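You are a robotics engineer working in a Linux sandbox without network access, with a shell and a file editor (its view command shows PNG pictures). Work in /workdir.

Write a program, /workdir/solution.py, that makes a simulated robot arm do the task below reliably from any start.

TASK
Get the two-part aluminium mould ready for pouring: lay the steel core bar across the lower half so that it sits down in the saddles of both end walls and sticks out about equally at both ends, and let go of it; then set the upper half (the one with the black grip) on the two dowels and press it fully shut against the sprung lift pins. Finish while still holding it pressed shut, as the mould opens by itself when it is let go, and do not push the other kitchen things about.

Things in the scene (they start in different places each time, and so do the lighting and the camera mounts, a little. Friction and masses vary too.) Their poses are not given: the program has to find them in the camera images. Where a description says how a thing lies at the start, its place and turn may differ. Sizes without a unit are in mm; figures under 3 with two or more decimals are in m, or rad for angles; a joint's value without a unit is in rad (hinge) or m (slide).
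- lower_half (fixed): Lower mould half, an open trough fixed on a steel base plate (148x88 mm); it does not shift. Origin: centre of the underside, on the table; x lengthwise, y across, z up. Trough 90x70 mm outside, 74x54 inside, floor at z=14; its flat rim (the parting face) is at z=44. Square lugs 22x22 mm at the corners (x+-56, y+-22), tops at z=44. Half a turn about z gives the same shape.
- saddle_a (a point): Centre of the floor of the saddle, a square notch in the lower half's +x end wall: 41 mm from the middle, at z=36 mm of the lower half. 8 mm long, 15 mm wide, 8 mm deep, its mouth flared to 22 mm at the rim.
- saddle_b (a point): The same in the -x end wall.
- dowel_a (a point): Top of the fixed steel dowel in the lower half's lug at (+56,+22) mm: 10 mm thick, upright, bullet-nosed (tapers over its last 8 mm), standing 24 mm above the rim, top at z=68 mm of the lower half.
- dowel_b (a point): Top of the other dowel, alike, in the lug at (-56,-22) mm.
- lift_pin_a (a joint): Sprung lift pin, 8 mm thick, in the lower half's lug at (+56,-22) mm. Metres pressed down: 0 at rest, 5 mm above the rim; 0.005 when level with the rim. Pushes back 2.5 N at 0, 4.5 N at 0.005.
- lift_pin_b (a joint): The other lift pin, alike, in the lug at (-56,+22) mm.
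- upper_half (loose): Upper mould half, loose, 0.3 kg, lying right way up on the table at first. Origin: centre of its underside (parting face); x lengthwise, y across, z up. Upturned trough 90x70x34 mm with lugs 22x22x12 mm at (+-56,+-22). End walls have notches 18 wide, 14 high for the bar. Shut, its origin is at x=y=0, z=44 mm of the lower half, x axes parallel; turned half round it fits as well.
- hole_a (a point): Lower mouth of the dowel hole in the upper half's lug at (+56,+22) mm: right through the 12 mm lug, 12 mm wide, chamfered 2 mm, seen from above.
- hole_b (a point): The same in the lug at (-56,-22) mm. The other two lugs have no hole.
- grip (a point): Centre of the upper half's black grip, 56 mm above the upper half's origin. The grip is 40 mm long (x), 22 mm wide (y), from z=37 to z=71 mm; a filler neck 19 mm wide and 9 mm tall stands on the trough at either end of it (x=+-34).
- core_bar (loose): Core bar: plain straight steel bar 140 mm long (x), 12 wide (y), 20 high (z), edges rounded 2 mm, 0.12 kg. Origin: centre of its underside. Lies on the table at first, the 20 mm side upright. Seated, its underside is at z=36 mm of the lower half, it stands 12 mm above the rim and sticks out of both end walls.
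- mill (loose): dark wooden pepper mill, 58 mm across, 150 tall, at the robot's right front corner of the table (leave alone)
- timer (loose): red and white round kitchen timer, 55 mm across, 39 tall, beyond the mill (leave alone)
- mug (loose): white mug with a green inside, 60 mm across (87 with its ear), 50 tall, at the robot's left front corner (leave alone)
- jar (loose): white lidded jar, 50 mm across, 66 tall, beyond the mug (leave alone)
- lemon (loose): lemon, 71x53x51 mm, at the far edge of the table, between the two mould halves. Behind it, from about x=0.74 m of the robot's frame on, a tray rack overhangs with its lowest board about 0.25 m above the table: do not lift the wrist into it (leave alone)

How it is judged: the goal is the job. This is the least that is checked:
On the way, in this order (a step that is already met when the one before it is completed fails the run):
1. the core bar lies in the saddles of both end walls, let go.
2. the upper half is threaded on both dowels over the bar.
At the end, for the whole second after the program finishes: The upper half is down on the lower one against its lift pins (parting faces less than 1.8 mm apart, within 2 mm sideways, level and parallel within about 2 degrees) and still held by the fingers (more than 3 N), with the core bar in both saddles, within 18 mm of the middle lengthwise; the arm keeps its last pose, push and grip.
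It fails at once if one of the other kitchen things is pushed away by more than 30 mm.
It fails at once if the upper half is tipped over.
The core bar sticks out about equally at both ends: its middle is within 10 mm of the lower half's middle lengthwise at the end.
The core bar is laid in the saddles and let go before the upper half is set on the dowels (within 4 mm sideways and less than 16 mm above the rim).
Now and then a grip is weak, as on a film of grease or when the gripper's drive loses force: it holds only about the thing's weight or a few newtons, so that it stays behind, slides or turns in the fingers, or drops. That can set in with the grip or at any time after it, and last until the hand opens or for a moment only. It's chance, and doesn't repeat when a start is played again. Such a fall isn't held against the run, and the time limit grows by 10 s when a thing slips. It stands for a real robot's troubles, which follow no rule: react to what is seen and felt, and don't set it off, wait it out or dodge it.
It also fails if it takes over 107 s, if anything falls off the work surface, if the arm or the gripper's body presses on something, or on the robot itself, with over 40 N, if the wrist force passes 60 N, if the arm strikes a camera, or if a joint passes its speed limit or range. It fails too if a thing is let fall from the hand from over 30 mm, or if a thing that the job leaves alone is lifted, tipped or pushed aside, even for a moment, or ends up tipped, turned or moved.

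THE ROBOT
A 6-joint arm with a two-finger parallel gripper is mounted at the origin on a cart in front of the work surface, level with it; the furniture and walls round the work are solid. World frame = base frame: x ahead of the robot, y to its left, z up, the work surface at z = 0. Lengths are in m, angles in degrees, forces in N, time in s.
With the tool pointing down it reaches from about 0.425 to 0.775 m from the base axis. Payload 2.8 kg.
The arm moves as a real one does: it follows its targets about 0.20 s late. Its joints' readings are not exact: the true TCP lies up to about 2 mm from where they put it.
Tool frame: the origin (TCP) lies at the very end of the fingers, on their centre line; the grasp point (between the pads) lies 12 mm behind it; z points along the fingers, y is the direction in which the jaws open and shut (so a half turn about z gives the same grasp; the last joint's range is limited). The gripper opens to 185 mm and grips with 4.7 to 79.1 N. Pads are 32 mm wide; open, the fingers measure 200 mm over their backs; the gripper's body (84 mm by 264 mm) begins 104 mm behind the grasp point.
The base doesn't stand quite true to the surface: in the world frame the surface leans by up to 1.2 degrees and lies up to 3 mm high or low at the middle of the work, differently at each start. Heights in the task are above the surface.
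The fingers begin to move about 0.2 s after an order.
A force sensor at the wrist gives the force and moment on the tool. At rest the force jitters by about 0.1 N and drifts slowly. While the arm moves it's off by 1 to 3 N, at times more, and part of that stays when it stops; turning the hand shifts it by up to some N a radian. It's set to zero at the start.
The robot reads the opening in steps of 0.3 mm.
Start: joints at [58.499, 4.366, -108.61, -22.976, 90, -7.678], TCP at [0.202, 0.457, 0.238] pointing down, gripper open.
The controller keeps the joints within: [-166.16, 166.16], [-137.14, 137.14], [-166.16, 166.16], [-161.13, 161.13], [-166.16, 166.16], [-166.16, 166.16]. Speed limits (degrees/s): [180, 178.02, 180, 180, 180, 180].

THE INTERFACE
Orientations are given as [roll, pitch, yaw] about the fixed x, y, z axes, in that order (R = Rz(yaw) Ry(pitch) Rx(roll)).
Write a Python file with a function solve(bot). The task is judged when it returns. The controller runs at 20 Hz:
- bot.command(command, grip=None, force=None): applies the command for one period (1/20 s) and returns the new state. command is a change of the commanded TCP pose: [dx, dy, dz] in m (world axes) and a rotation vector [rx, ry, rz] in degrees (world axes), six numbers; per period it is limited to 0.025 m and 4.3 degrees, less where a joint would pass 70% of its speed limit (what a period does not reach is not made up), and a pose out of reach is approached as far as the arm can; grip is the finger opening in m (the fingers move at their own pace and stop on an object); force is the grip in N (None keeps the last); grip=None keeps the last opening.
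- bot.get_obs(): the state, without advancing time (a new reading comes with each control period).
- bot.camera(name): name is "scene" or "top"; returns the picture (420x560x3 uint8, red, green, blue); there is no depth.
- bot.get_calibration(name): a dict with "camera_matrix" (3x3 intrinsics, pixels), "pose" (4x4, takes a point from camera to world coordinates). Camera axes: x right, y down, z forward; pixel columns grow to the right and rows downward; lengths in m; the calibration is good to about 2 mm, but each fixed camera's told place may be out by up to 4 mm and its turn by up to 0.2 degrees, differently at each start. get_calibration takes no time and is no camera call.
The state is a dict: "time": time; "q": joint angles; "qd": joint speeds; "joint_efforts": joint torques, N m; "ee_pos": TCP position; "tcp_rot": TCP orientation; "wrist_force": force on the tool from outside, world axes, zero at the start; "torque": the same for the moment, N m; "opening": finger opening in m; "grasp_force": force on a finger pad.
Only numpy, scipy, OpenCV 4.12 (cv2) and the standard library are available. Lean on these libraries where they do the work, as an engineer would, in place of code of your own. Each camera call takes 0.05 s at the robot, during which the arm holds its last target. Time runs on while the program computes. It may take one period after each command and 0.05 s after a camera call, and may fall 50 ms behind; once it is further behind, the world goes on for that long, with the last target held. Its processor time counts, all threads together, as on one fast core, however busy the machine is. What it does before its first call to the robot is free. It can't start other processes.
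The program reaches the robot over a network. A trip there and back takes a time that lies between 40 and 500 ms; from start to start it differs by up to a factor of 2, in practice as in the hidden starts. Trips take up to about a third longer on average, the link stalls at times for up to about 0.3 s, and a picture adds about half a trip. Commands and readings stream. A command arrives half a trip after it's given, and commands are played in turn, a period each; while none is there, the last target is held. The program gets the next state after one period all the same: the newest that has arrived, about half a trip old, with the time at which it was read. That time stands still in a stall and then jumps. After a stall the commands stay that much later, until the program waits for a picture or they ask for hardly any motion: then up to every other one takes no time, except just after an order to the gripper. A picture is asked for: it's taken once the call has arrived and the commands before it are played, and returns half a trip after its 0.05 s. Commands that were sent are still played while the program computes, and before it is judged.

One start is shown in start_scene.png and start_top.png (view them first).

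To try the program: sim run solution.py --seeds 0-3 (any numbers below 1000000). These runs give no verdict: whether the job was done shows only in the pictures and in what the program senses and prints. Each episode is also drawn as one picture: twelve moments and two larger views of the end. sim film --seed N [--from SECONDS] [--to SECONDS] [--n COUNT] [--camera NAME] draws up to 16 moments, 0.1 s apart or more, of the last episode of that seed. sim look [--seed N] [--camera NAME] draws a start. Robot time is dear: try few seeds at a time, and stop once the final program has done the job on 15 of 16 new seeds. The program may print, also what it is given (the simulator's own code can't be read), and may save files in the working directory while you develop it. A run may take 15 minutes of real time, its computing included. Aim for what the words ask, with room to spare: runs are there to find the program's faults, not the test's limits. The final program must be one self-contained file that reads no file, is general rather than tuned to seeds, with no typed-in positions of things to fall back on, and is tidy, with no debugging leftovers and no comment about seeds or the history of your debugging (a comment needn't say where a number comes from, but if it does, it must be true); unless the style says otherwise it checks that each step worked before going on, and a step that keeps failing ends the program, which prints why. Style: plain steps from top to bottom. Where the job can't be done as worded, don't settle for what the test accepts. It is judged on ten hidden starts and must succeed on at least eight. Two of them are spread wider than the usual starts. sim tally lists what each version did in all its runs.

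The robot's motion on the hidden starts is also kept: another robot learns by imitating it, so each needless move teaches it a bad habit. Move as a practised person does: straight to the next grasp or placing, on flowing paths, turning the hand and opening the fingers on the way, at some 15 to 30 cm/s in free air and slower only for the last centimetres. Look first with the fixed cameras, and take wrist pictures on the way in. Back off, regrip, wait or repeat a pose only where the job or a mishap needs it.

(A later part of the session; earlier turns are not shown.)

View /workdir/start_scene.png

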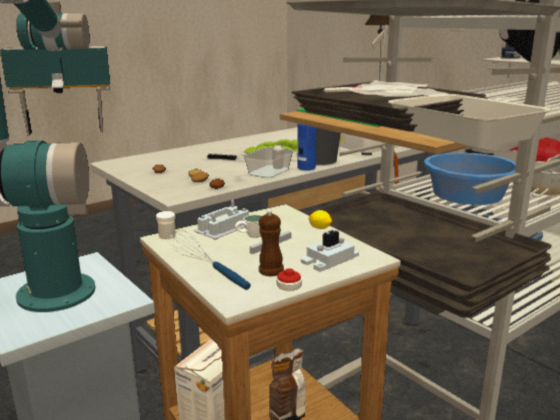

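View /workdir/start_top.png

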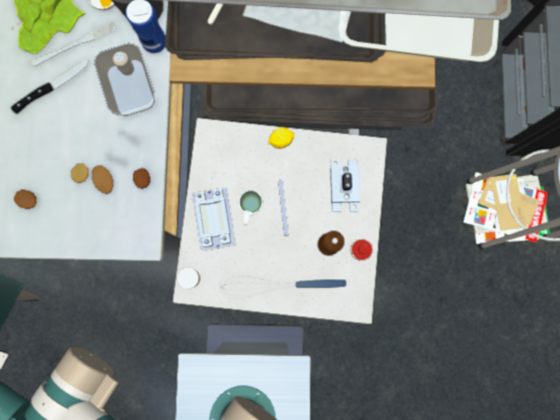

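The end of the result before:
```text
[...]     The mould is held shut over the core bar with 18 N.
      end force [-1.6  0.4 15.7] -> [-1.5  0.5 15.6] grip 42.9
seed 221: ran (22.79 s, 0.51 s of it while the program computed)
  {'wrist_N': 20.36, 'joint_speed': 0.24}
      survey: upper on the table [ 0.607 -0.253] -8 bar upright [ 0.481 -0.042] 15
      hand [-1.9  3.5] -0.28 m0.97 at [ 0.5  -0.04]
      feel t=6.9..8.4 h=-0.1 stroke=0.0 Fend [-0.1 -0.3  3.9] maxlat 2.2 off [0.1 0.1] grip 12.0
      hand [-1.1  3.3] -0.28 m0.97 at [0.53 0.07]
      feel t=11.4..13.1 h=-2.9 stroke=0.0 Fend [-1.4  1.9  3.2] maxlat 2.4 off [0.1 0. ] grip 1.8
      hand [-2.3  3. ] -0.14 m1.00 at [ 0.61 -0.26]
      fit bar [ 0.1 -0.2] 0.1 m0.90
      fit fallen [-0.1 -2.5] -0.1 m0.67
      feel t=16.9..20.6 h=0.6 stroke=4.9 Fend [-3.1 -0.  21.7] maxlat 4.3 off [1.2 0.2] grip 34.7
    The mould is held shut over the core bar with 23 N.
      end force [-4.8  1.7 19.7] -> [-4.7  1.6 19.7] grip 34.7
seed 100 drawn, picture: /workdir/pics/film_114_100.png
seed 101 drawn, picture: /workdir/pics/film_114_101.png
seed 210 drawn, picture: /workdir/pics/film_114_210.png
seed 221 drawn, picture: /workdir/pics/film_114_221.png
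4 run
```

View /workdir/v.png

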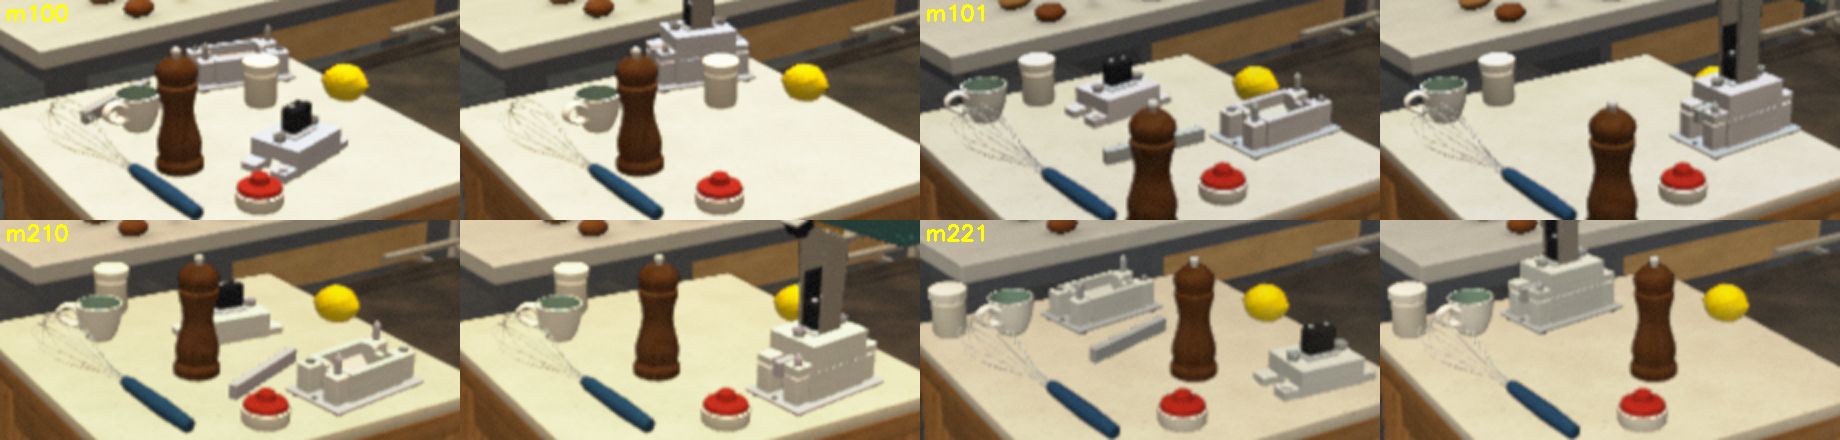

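```bash
cd /workdir && sim run solution.py --seeds 300-305 | sed 's/peaks (.*): //' | grep -v printed:
```

```text
seed 300: ran (20.87 s, 0.57 s of it while the program computed)
  {'wrist_N': 19.55, 'joint_speed': 0.19}
    The mould is held shut over the core bar with 22 N.
seed 301: ran (20.42 s, 0.62 s of it while the program computed)
  {'wrist_N': 17.77, 'joint_speed': 0.21}
    The mould is held shut over the core bar with 20 N.
seed 302: ran (22.81 s, 0.58 s of it while the program computed)
  {'wrist_N': 19.94, 'joint_speed': 0.19}
    The mould is held shut over the core bar with 23 N.
seed 303: ran (22.73 s, 0.59 s of it while the program computed)
  {'wrist_N': 20.94, 'joint_speed': 0.26}
    The mould is held shut over the core bar with 18 N.
seed 304: ran (27.39 s, 0.9 s of it while the program computed)
  {'wrist_N': 23.97, 'joint_speed': 0.28}
    Looking again: the part slipped out of the fingers.
    The mould is held shut over the core bar with 24 N.
seed 305: ran (32.12 s, 0.91 s of it while the program computed)
  {'wrist_N': 16.9, 'joint_speed': 0.28}
    Looking again: the part slipped out of the fingers.
    The mould is held shut over the core bar with 19 N.
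seed 300 drawn, picture: /workdir/pics/film_120_300.png
seed 301 drawn, picture: /workdir/pics/film_120_301.png
seed 302 drawn, picture: /workdir/pics/film_120_302.png
seed 303 drawn, picture: /workdir/pics/film_120_303.png
seed 304 drawn, picture: /workdir/pics/film_120_304.png
seed 305 drawn, picture: /workdir/pics/film_120_305.png
6 run
```

```bash
cd /workdir && cat > ends.py <<'EOF'
import sys,glob,cv2,numpy as np
out=[]
for s in sys.argv[1:]:
    f=max(glob.glob('pics/film_*_%s.png'%s),key=lambda f:int(f.split('_')[1])); im=cv2.imread(f)
    a=cv2.resize(im[85:165,75:225],(320,170),interpolation=cv2.INTER_CUBIC); b=cv2.resize(im[845:1005,750:1050],(320,170),interpolation=cv2.INTER_CUBIC)
    t=np.hstack([a,b]); cv2.putText(t,s,(3,15),0,.6,(0,255,255),2); out.append(t)
while len(out)%2: out.append(out[0]*0)
cv2.imwrite('v.png',cv2.resize(np.vstack([np.hstack(out[i:i+2]) for i in range(0,len(out),2)]),None,fx=1.5,fy=1.5,interpolation=cv2.INTER_CUBIC))
EOF
python3 ends.py 300 301 302 303 304 305
```

View /workdir/v.png

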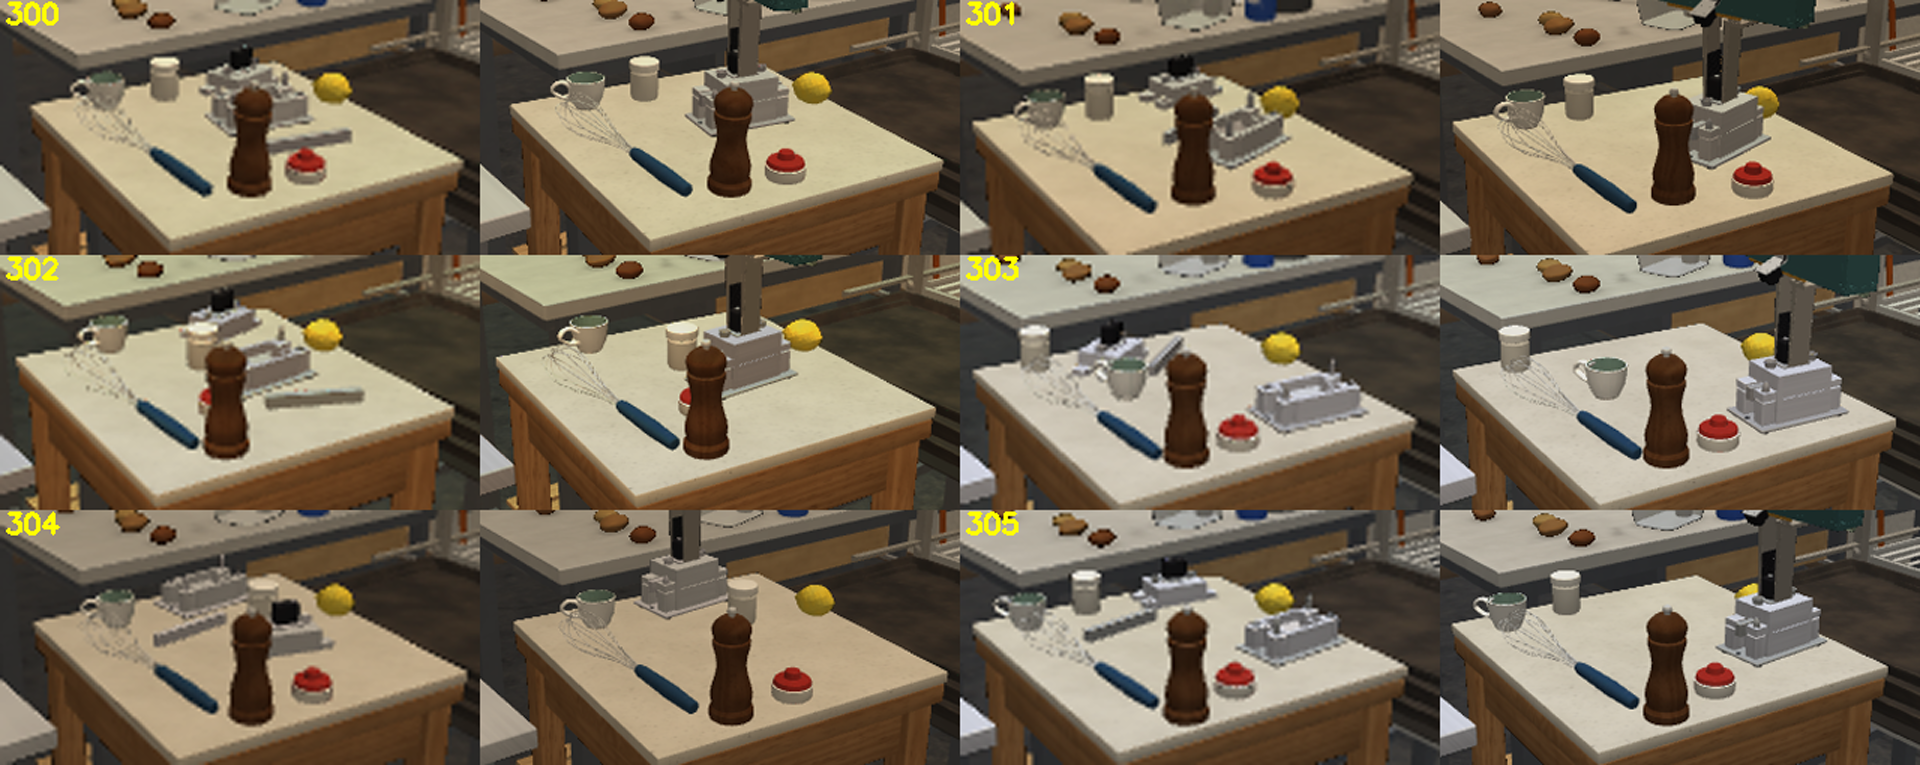

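```bash
cd /workdir && sim run solution.py --seeds 306-310 | sed 's/peaks (.*): //' | grep -v "printed:\|drawn"; python3 ends.py 306 307 308 309 310
```

View /workdir/v.png

```text
seed 306: ran (23.68 s, 0.53 s of it while the program computed)
  {'wrist_N': 20.04, 'joint_speed': 0.27}
    The mould is held shut over the core bar with 19 N.
seed 307: ran (22.0 s, 0.59 s of it while the program computed)
  {'wrist_N': 15.91, 'joint_speed': 0.25}
    The mould is held shut over the core bar with 18 N.
seed 308: ran (21.37 s, 0.57 s of it while the program computed)
  {'wrist_N': 19.52, 'joint_speed': 0.26}
    The mould is held shut over the core bar with 19 N.
seed 309: ran (20.0 s, 0.52 s of it while the program computed)
  {'wrist_N': 21.91, 'joint_speed': 0.32}
    The mould is held shut over the core bar with 24 N.
seed 310: ran (22.0 s, 0.53 s of it while the program computed)
  {'wrist_N': 18.93, 'joint_speed': 0.22}
    The mould is held shut over the core bar with 22 N.
5 run
```

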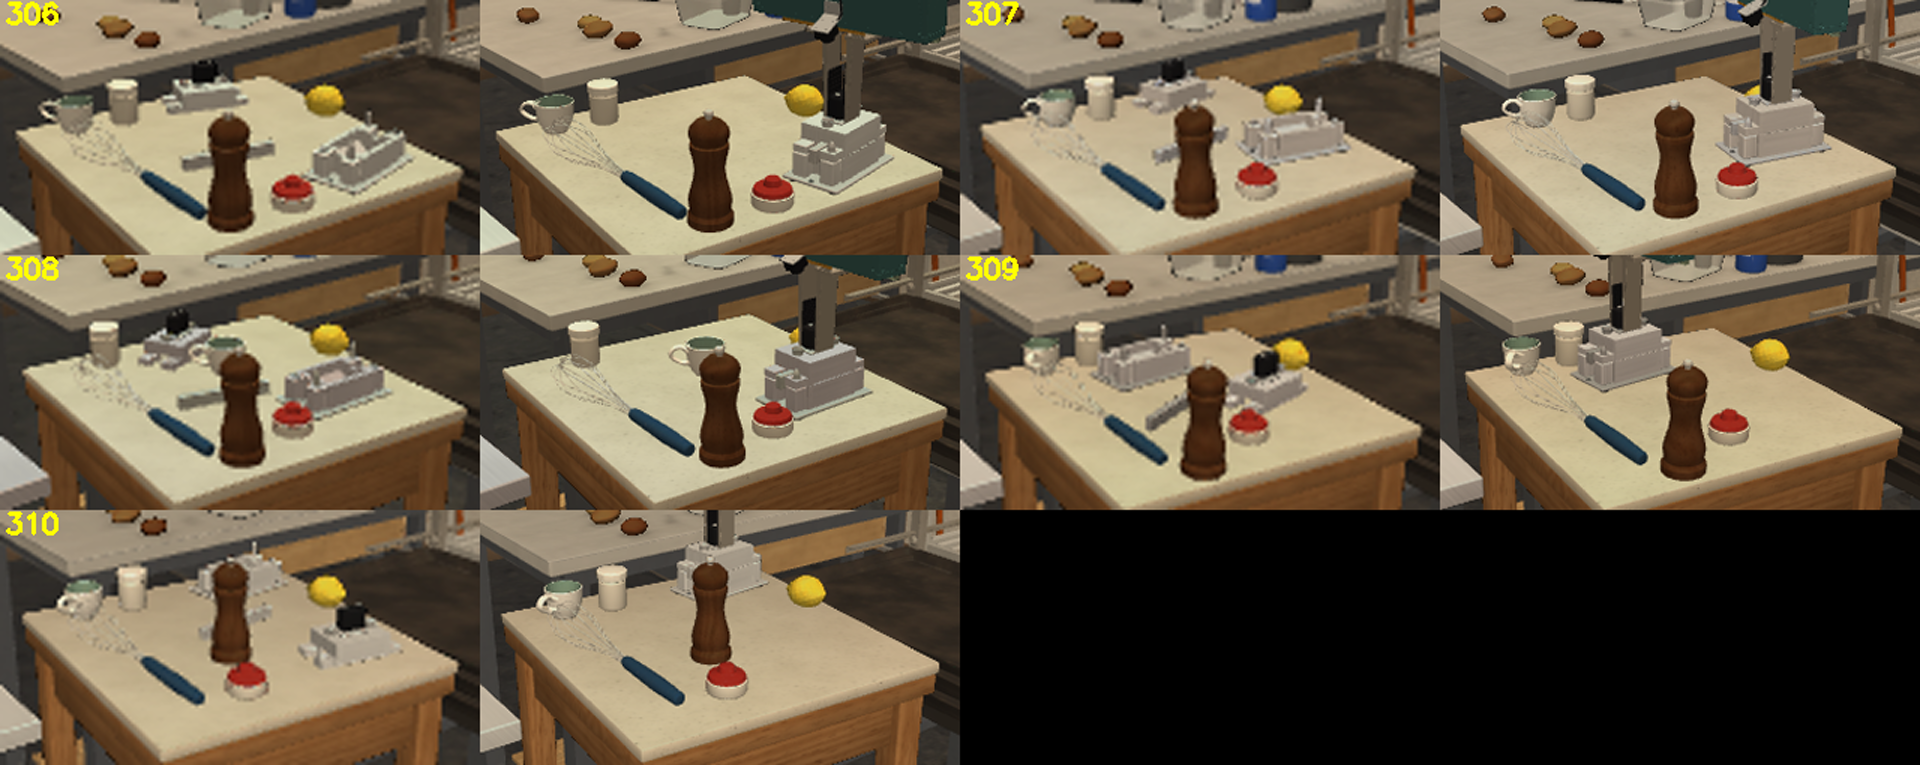

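```bash
cd /workdir && sim run solution.py --seeds 311-315 | sed 's/peaks (.*): //' | grep -v "printed:\|drawn"; python3 ends.py 311 312 313 314 315; sim tally
```

View /workdir/v.png

```text
seed 311: ran (21.46 s, 0.56 s of it while the program computed)
  {'wrist_N': 21.91, 'joint_speed': 0.22}
    The mould is held shut over the core bar with 24 N.
seed 312: ran (21.37 s, 0.6 s of it while the program computed)
  {'wrist_N': 22.36, 'joint_speed': 0.24}
    The mould is held shut over the core bar with 24 N.
seed 313: ran (31.38 s, 0.54 s of it while the program computed)
  {'wrist_N': 22.71, 'joint_speed': 0.24}
    The mould is held shut over the core bar with 22 N.
seed 314: ran (21.68 s, 0.52 s of it while the program computed)
  {'wrist_N': 18.04, 'joint_speed': 0.28}
    The mould is held shut over the core bar with 19 N.
seed 315: ran (21.22 s, 0.53 s of it while the program computed)
  {'wrist_N': 27.78, 'joint_speed': 0.25}
    The mould is held shut over the core bar with 29 N.
5 run
versions 1-12: 91 runs
version 13, dev.py: 1 runs, on seeds 8; peak wrist force 54 N, highest fall 61 mm, largest shift of a thing to be left alone 0 mm
version 14, dev.py: 2 runs, on seeds 18-19; peak wrist force 60 N, highest fall 0 mm, largest shift of a thing to be left alone 0 mm
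version 15, dev.py: 3 runs, on seeds 20-22; peak wrist force 24 N, highest fall 16 mm, largest shift of a thing to be left alone 0 mm
version 16, dev.py: 2 runs, on seeds 18-19; peak wrist force 42 N, highest fall 1 mm, largest shift of a thing to be left alone 0 mm
version 17, dev.py: 2 runs, on seeds 18-19; peak wrist force 29 N, highest fall 1 mm, largest shift of a thing to be left alone 0 mm
version 18, dev.py: 1 runs, on seeds 28; peak wrist force 25 N, highest fall 2 mm, largest shift of a thing to be left alone 0 mm
version 19, dev.py: 1 runs, on seeds 8; peak wrist force 38 N, highest fall 61 mm, largest shift of a thing to be left alone 0 mm
version 20, dev.py: 1 runs, on seeds 21; peak wrist force 18 N, highest fall 12 mm, largest shift of a thing to be left alone 0 mm
version 21, solution.py: 4 runs, on seeds 100-103; peak wrist force 25 N, highest fall 1 mm, largest shift of a thing to be left alone 0 mm
version 22, dev.py: 2 runs, on seeds 100-101; peak wrist force 24 N, highest fall 0 mm, largest shift of a thing to be left alone 0 mm
version 23, dev.py: 4 runs, on seeds 100-101,210,221; peak wrist force 25 N, highest fall 0 mm, largest shift of a thing to be left alone 0 mm
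version 24, solution.py as it stands: 16 runs, on seeds 300-315; peak wrist force 28 N, highest fall 0 mm, largest shift of a thing to be left alone 0 mm
```

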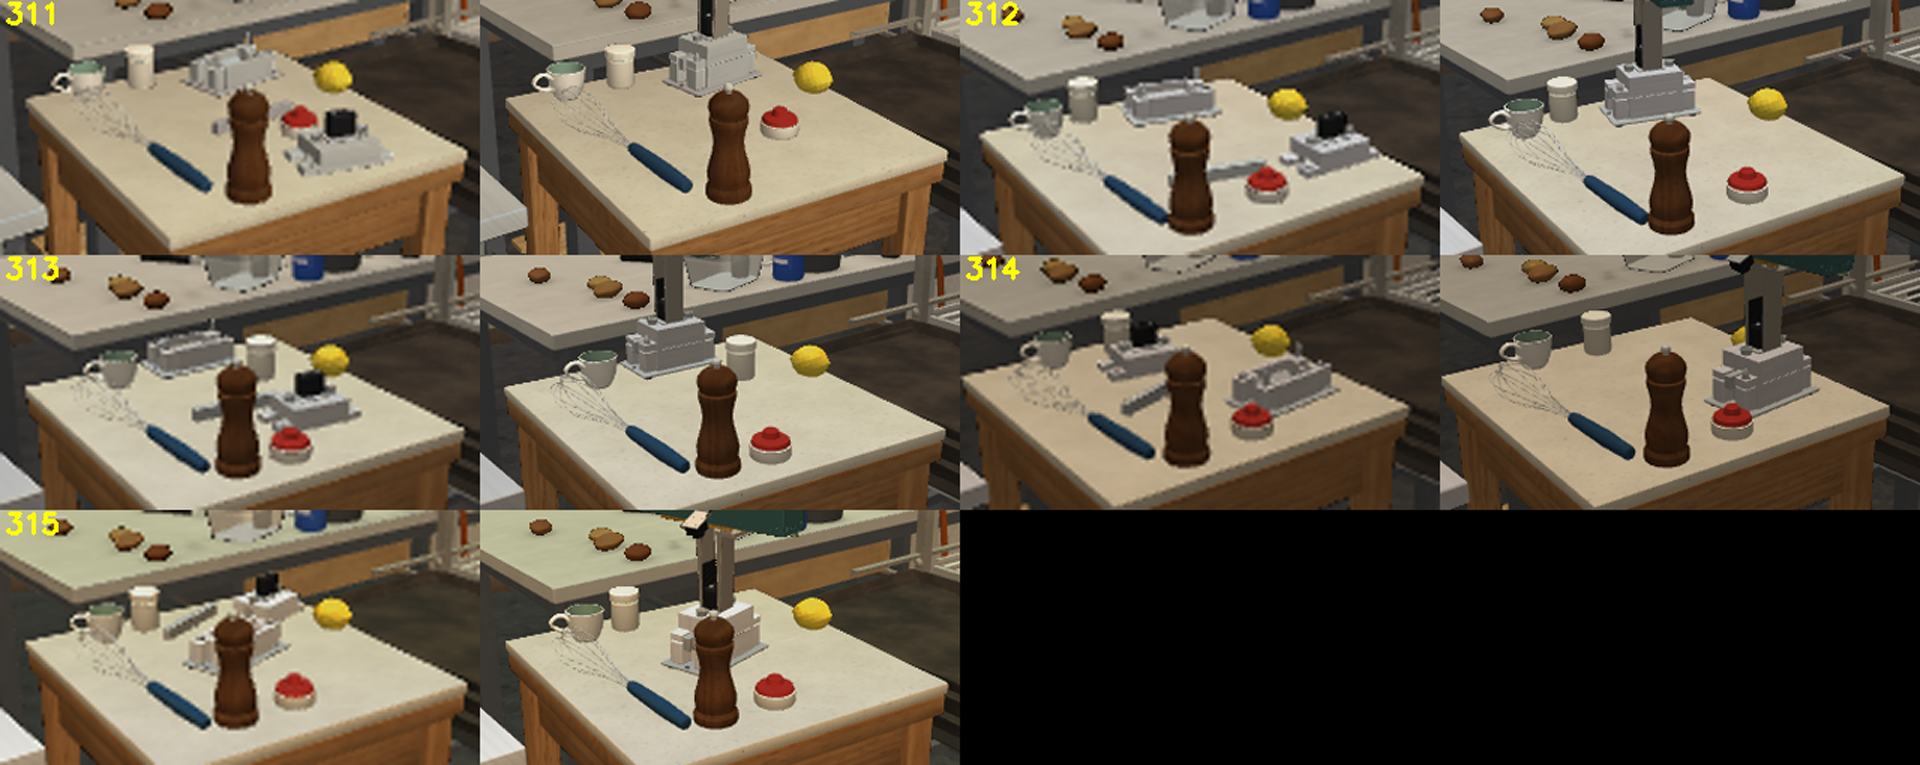

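```bash
cd /workdir && sim film --seed 313 --from 2 --to 31 --n 16 --camera scene; cp $(ls -t pics/*.png | head -1) v.png; grep -n -i "seed\|debug\|open(\|pickle\|TODO" solution.py; wc -l solution.py
```

View /workdir/v.png

```text
picture: /workdir/pics/part_7_313.png
1025 solution.py
```

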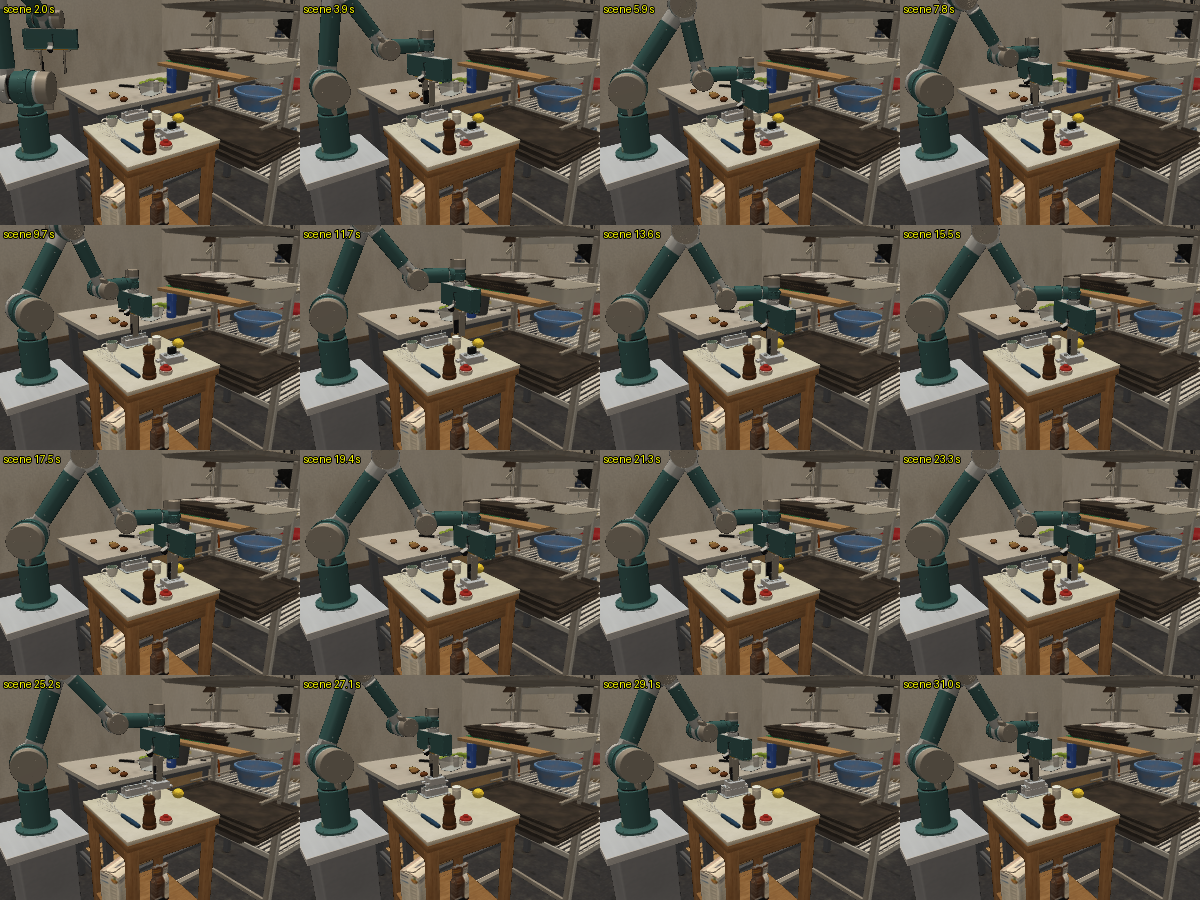

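```bash
cd /workdir && sim film --seed 313 --from 13 --to 24 --n 16 --camera scene; python3 - <<'EOF'
import cv2,glob,os,numpy as np
im=cv2.imread(max(glob.glob('pics/*.png'),key=os.path.getmtime))
t=[cv2.resize(im[r*225+95:r*225+145,c*300+155:c*300+195],None,fx=6,fy=6,interpolation=cv2.INTER_CUBIC) for r in range(4) for c in range(4)]
cv2.imwrite('v.png',np.vstack([np.hstack(t[:8]),np.hstack(t[8:])]))
EOF
```

View /workdir/v.png

```text
picture: /workdir/pics/part_8_313.png
```

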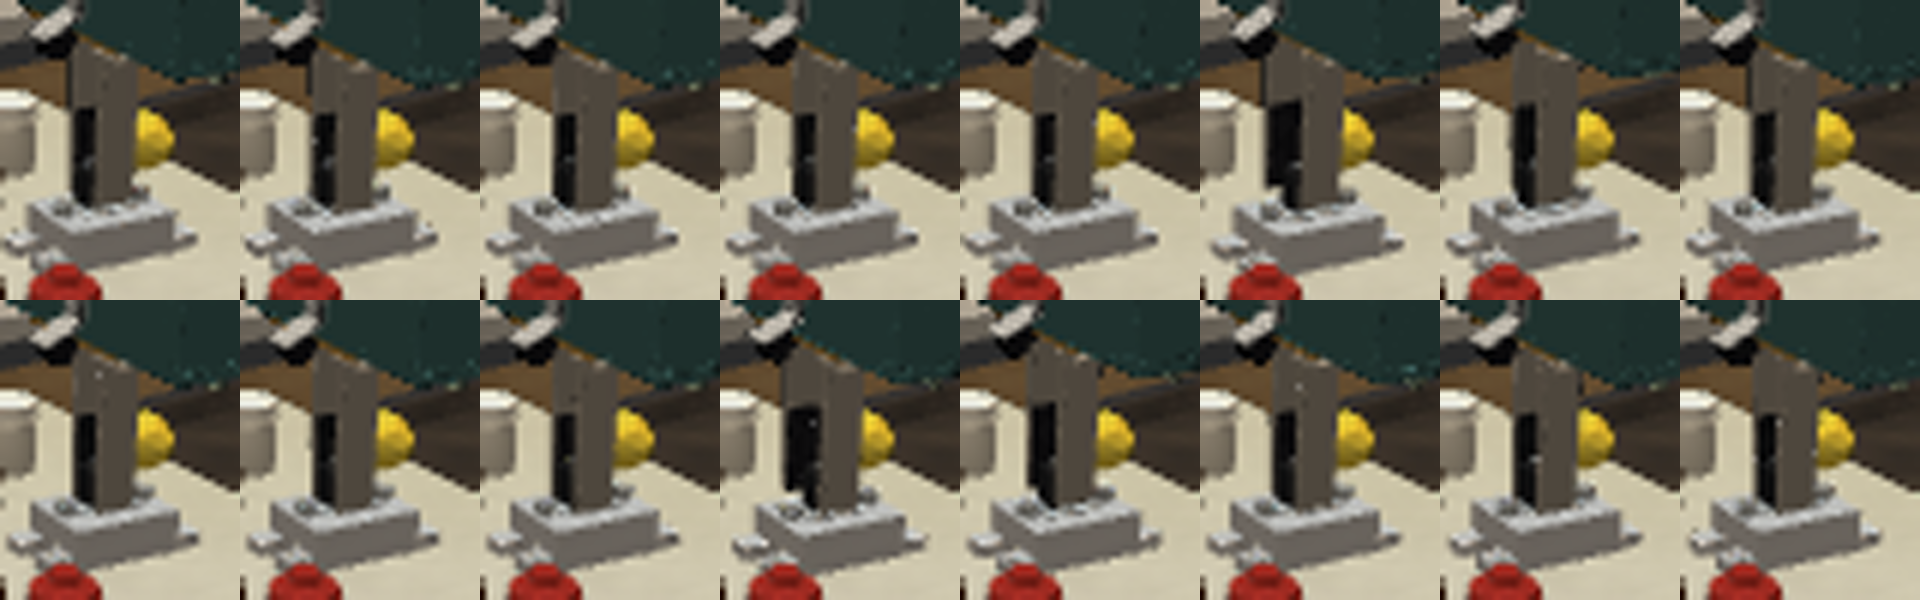

